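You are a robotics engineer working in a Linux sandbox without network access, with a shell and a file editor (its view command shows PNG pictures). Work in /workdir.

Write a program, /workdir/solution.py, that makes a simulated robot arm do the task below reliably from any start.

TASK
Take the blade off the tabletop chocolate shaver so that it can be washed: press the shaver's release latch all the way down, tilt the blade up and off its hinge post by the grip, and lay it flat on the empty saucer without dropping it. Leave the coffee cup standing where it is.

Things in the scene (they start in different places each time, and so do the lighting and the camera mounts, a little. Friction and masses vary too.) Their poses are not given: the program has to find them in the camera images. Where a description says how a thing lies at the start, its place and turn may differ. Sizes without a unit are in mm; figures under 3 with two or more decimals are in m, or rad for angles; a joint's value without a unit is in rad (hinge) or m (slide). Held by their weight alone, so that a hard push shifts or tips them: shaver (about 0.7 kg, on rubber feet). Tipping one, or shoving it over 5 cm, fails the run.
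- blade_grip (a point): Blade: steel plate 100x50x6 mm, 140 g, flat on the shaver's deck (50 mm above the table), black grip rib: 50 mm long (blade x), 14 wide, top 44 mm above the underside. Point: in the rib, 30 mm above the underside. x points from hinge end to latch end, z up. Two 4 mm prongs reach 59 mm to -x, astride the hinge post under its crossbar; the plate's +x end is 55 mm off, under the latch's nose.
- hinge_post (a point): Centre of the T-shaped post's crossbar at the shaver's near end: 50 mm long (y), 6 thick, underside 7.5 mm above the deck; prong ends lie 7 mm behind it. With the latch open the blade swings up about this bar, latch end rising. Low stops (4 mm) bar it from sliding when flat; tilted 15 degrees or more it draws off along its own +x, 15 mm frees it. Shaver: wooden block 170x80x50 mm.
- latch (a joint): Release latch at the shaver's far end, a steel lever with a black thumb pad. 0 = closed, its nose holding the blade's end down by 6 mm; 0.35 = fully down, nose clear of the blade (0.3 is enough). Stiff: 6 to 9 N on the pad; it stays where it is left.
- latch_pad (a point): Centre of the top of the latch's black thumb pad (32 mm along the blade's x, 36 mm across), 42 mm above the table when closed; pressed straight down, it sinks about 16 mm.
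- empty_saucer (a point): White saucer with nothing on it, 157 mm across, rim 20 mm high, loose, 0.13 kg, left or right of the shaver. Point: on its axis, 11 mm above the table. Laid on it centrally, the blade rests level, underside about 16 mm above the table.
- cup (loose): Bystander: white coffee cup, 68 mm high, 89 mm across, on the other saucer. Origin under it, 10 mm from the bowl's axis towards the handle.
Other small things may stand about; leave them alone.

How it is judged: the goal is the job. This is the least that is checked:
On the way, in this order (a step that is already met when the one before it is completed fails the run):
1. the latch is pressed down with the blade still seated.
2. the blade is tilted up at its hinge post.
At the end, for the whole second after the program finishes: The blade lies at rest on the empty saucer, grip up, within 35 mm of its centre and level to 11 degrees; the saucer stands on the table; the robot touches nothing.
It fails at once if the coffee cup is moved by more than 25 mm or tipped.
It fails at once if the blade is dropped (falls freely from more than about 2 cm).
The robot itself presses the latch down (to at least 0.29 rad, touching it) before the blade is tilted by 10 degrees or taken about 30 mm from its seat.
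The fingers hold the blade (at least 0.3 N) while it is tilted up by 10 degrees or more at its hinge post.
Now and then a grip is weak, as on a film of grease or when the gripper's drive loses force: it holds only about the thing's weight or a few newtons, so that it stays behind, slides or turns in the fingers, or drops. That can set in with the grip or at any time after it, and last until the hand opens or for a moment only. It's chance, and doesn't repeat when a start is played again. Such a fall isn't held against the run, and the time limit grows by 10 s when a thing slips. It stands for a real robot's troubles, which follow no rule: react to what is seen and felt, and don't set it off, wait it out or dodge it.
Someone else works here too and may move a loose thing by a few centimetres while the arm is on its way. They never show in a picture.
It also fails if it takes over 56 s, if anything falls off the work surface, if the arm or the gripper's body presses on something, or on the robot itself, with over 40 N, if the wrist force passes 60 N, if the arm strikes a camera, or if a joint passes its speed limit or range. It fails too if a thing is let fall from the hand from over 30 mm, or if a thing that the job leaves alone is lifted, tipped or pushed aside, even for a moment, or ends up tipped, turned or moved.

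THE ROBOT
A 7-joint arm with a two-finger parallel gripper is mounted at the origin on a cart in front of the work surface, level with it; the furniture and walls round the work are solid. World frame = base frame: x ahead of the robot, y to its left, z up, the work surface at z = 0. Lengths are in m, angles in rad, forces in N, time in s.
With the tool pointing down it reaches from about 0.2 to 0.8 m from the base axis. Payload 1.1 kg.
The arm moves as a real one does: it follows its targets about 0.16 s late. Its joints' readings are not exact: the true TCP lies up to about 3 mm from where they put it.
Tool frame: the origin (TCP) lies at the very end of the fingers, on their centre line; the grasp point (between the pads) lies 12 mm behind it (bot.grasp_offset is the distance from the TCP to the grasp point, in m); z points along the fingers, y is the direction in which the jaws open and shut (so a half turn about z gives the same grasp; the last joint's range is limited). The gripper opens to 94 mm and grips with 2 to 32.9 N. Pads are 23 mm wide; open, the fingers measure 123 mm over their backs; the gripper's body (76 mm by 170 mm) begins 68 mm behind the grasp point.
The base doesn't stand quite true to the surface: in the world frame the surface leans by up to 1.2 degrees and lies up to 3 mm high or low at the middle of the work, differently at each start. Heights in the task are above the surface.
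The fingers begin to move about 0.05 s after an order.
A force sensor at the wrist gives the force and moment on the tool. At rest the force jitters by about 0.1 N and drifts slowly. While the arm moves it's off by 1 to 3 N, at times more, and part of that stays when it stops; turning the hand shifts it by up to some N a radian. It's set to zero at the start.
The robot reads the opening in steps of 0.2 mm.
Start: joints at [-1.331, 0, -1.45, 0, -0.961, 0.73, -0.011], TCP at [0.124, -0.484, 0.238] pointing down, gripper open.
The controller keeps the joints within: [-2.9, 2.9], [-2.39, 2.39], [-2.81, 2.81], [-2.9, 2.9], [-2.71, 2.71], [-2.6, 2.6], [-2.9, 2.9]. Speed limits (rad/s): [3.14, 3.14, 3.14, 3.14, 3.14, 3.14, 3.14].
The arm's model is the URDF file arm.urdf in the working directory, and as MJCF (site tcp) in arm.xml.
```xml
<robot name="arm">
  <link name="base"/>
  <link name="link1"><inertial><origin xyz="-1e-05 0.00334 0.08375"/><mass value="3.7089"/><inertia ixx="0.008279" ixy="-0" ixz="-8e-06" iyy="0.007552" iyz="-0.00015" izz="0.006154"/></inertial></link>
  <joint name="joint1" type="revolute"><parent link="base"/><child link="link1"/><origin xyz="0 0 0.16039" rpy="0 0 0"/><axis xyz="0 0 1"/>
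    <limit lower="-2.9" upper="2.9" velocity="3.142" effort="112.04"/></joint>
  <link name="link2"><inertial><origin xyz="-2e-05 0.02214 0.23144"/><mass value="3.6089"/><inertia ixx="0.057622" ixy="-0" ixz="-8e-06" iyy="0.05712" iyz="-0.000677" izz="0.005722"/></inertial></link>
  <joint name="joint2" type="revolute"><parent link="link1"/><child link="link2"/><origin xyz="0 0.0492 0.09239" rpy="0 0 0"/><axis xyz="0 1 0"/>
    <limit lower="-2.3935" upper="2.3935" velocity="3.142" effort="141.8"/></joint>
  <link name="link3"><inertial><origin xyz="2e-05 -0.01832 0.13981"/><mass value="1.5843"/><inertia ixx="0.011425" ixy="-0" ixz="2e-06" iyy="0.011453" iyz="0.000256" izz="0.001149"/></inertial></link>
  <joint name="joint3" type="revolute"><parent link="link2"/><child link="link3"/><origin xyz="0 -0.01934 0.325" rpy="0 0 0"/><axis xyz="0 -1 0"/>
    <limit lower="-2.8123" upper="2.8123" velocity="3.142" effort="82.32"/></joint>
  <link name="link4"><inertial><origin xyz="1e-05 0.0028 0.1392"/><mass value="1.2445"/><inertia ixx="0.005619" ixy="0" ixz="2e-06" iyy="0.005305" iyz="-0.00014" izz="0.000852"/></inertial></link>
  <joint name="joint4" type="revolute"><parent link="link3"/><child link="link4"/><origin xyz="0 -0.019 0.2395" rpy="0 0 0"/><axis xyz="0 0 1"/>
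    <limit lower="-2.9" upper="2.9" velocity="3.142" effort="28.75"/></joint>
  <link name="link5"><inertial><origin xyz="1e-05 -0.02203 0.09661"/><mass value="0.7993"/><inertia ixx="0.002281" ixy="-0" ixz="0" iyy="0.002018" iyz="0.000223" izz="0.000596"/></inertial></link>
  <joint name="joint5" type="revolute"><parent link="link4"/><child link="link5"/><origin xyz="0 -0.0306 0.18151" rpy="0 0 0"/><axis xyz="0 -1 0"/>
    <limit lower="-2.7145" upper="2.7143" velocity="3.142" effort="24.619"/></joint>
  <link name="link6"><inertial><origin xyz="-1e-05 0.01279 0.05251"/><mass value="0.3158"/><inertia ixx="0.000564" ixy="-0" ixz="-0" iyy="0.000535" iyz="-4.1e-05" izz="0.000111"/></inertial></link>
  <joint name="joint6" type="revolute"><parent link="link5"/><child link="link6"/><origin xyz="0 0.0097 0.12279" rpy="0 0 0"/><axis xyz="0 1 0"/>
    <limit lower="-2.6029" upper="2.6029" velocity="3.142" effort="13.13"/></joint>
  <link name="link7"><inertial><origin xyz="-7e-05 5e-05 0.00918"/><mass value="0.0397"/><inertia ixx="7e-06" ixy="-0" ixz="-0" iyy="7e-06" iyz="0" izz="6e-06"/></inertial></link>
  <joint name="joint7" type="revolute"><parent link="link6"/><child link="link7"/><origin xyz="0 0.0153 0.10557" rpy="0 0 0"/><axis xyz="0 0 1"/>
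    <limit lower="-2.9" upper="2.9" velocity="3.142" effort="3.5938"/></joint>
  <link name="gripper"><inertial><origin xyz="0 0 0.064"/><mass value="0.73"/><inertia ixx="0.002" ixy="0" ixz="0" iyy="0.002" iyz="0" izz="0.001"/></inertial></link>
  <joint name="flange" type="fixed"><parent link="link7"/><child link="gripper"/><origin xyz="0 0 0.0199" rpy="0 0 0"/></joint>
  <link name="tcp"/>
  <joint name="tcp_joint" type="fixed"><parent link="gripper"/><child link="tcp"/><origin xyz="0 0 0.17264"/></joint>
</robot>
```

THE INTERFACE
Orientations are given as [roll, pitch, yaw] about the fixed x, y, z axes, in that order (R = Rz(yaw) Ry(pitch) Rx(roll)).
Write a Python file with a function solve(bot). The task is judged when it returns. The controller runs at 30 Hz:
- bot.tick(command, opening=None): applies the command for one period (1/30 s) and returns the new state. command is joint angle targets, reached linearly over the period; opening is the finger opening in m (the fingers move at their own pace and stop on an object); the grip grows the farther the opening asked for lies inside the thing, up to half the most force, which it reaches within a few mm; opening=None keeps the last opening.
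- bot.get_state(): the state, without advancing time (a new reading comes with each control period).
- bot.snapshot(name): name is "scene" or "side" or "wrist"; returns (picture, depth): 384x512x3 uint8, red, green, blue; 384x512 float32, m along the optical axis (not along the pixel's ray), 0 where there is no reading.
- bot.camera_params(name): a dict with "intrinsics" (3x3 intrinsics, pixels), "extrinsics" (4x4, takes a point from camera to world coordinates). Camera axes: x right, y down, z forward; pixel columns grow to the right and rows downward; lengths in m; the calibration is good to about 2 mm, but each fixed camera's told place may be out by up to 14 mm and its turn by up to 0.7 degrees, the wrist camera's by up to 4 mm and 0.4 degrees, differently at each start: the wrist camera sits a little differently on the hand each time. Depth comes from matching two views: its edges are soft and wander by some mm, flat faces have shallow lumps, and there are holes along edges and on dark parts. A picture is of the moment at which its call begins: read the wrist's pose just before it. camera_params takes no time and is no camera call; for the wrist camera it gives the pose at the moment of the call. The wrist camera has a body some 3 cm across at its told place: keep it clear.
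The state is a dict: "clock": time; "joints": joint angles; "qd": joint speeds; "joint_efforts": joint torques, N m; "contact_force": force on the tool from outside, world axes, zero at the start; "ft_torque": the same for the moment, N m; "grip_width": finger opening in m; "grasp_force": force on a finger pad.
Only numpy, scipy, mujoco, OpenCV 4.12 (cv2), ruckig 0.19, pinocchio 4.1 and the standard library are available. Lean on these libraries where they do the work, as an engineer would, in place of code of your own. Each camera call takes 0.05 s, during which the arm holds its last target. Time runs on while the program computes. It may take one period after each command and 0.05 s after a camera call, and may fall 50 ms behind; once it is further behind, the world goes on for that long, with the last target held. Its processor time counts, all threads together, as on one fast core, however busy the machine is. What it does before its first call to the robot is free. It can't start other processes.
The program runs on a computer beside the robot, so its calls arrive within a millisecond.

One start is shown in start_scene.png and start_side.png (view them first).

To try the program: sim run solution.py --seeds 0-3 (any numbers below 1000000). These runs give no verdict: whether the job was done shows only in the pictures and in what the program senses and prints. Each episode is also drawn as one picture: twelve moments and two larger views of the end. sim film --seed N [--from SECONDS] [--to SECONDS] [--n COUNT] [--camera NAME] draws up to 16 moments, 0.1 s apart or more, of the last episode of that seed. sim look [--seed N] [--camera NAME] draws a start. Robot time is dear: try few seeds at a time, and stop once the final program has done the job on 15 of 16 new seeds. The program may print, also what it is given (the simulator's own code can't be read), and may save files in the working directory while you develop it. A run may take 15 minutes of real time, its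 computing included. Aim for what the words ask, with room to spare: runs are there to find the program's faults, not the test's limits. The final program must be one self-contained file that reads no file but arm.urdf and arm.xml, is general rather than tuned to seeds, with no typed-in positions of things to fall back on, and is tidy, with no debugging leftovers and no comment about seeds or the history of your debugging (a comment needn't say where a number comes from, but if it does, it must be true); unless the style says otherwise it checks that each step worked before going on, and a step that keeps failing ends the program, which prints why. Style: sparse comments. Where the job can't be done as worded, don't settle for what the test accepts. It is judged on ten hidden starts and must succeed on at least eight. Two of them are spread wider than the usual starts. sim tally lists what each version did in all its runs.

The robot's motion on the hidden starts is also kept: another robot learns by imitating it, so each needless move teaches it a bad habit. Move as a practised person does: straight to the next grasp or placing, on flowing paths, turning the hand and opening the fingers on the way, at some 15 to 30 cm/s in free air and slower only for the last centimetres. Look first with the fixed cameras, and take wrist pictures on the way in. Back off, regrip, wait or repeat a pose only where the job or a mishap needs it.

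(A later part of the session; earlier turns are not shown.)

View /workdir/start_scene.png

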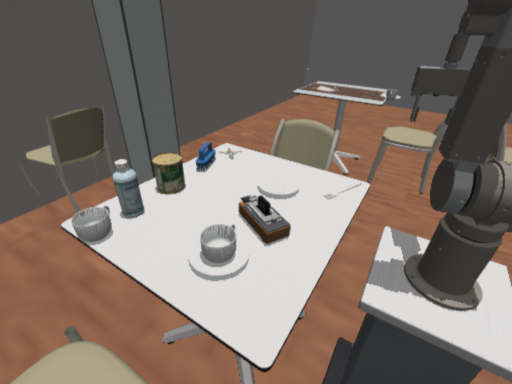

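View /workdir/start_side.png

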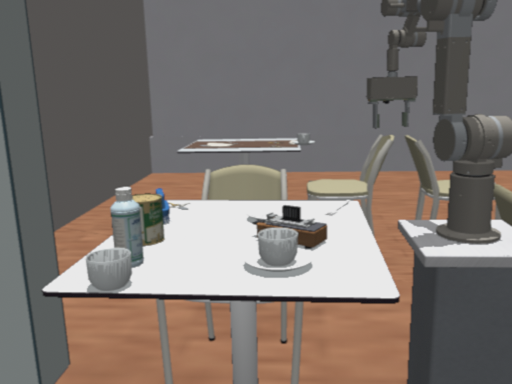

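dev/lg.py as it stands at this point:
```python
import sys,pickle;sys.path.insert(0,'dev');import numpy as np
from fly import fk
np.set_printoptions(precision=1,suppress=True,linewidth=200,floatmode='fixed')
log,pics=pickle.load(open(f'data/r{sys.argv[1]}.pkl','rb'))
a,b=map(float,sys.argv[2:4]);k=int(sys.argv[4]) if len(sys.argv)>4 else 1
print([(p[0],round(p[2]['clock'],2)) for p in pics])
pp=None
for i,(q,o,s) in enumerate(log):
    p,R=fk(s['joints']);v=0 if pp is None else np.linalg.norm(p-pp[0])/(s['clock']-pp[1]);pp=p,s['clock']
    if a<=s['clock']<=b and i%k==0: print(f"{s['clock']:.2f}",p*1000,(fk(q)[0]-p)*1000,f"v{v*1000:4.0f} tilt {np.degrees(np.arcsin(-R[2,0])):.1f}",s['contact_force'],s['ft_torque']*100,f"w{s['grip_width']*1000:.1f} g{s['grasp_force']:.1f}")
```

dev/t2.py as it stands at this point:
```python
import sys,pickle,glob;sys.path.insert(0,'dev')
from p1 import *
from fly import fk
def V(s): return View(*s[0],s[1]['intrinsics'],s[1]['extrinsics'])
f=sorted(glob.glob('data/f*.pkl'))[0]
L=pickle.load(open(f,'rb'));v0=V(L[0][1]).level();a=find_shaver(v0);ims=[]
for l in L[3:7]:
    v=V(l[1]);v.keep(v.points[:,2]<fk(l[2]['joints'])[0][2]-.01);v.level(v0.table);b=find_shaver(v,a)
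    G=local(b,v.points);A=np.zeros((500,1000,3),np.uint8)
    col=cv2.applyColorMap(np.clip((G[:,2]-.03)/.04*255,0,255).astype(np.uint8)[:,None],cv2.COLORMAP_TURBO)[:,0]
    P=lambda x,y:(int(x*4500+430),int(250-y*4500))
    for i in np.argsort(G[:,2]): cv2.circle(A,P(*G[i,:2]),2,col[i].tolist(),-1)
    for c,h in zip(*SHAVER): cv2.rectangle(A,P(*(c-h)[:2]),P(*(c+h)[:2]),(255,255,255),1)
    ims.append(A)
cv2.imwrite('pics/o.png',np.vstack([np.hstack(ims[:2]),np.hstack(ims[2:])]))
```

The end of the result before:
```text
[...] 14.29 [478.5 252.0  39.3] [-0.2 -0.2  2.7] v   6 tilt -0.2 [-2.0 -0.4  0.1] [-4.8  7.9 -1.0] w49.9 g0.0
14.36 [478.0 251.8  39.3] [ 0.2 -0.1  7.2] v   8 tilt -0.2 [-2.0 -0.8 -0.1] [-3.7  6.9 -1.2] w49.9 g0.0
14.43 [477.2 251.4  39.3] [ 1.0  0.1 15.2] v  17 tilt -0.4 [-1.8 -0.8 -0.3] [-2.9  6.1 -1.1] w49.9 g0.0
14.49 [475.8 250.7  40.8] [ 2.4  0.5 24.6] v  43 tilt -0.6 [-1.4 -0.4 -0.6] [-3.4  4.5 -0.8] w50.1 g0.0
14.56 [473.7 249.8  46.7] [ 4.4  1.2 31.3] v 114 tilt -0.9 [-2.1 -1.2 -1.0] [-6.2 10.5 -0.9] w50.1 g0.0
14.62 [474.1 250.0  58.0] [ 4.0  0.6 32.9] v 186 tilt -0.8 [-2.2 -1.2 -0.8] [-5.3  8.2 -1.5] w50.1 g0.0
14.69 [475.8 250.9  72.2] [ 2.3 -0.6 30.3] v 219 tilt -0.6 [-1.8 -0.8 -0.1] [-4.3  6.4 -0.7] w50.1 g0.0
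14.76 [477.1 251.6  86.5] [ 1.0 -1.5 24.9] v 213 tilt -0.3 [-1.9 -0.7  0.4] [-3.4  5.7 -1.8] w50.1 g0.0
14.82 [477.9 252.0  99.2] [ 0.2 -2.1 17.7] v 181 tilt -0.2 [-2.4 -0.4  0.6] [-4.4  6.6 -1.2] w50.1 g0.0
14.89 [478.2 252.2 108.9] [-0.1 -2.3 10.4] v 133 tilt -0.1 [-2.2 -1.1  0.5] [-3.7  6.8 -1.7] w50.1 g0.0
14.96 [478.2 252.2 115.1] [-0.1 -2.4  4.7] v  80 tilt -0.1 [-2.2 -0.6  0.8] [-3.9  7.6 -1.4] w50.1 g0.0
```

```bash
cd /workdir; cat > dev/id.py <<'E'
import sys,pickle,cv2,mujoco;import numpy as np
np.set_printoptions(precision=3,suppress=True,linewidth=200)
log,pics=pickle.load(open(f'data/r{sys.argv[1]}.pkl','rb'))
t=np.array([l[2]['clock'] for l in log]);C=np.array([l[0] for l in log]);Q=np.array([l[2]['joints'] for l in log]);V=np.array([l[2]['qd'] for l in log]);E=np.array([l[2]['joint_efforts'] for l in log])
tt=np.ravel(np.c_[t-1/30+1e-6,t]);CC=np.repeat(C,2,0);CC[2::2]=C[:-1]
m=mujoco.MjModel.from_xml_path('arm.xml');d=mujoco.MjData(m);G=[]
for q in Q: d.qpos[:]=q;mujoco.mj_forward(m,d);G.append(d.qfrc_bias.copy())
E-=np.array(G)
I=np.full((7*220,1900,3),255,np.uint8)
for j in range(7):
    R=np.mean([np.interp(t-dl,tt,CC[:,j]) for dl in np.linspace(.11,.22,6)],0);e=R-Q[:,j]
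    y0=j*220+110;cv2.line(I,(0,y0),(1900,y0),(0,0,0))
    for k in range(17): cv2.line(I,(k*120,y0-5),(k*120,y0+5),(0,0,0))
    for s,c in((e*8000,(0,0,255)),(np.tanh(V[:,j]*10)*50,(255,0,0)),(E[:,j]/np.abs(E[:,j]).max()*100,(0,160,0))):
        cv2.polylines(I,[np.c_[t*120,y0-s].astype(np.int32)],False,c)
    print(j,np.abs(E[:,j]).max(),np.abs(e).max())
cv2.imwrite('pics/o.png',I)
E
python dev/id.py 180691
```

View /workdir/pics/o.png

```text
0 16.559507455101592 0.007417272169253364
1 23.40142086280531 0.011665780769196221
2 15.48215101521357 0.01856371221247577
3 2.182662794498466 0.007460670983223094
4 3.313749409811165 0.007382656494449247
5 2.2485974403080897 0.019935223377718747
6 0.2999728589781678 0.01650471758136507
```

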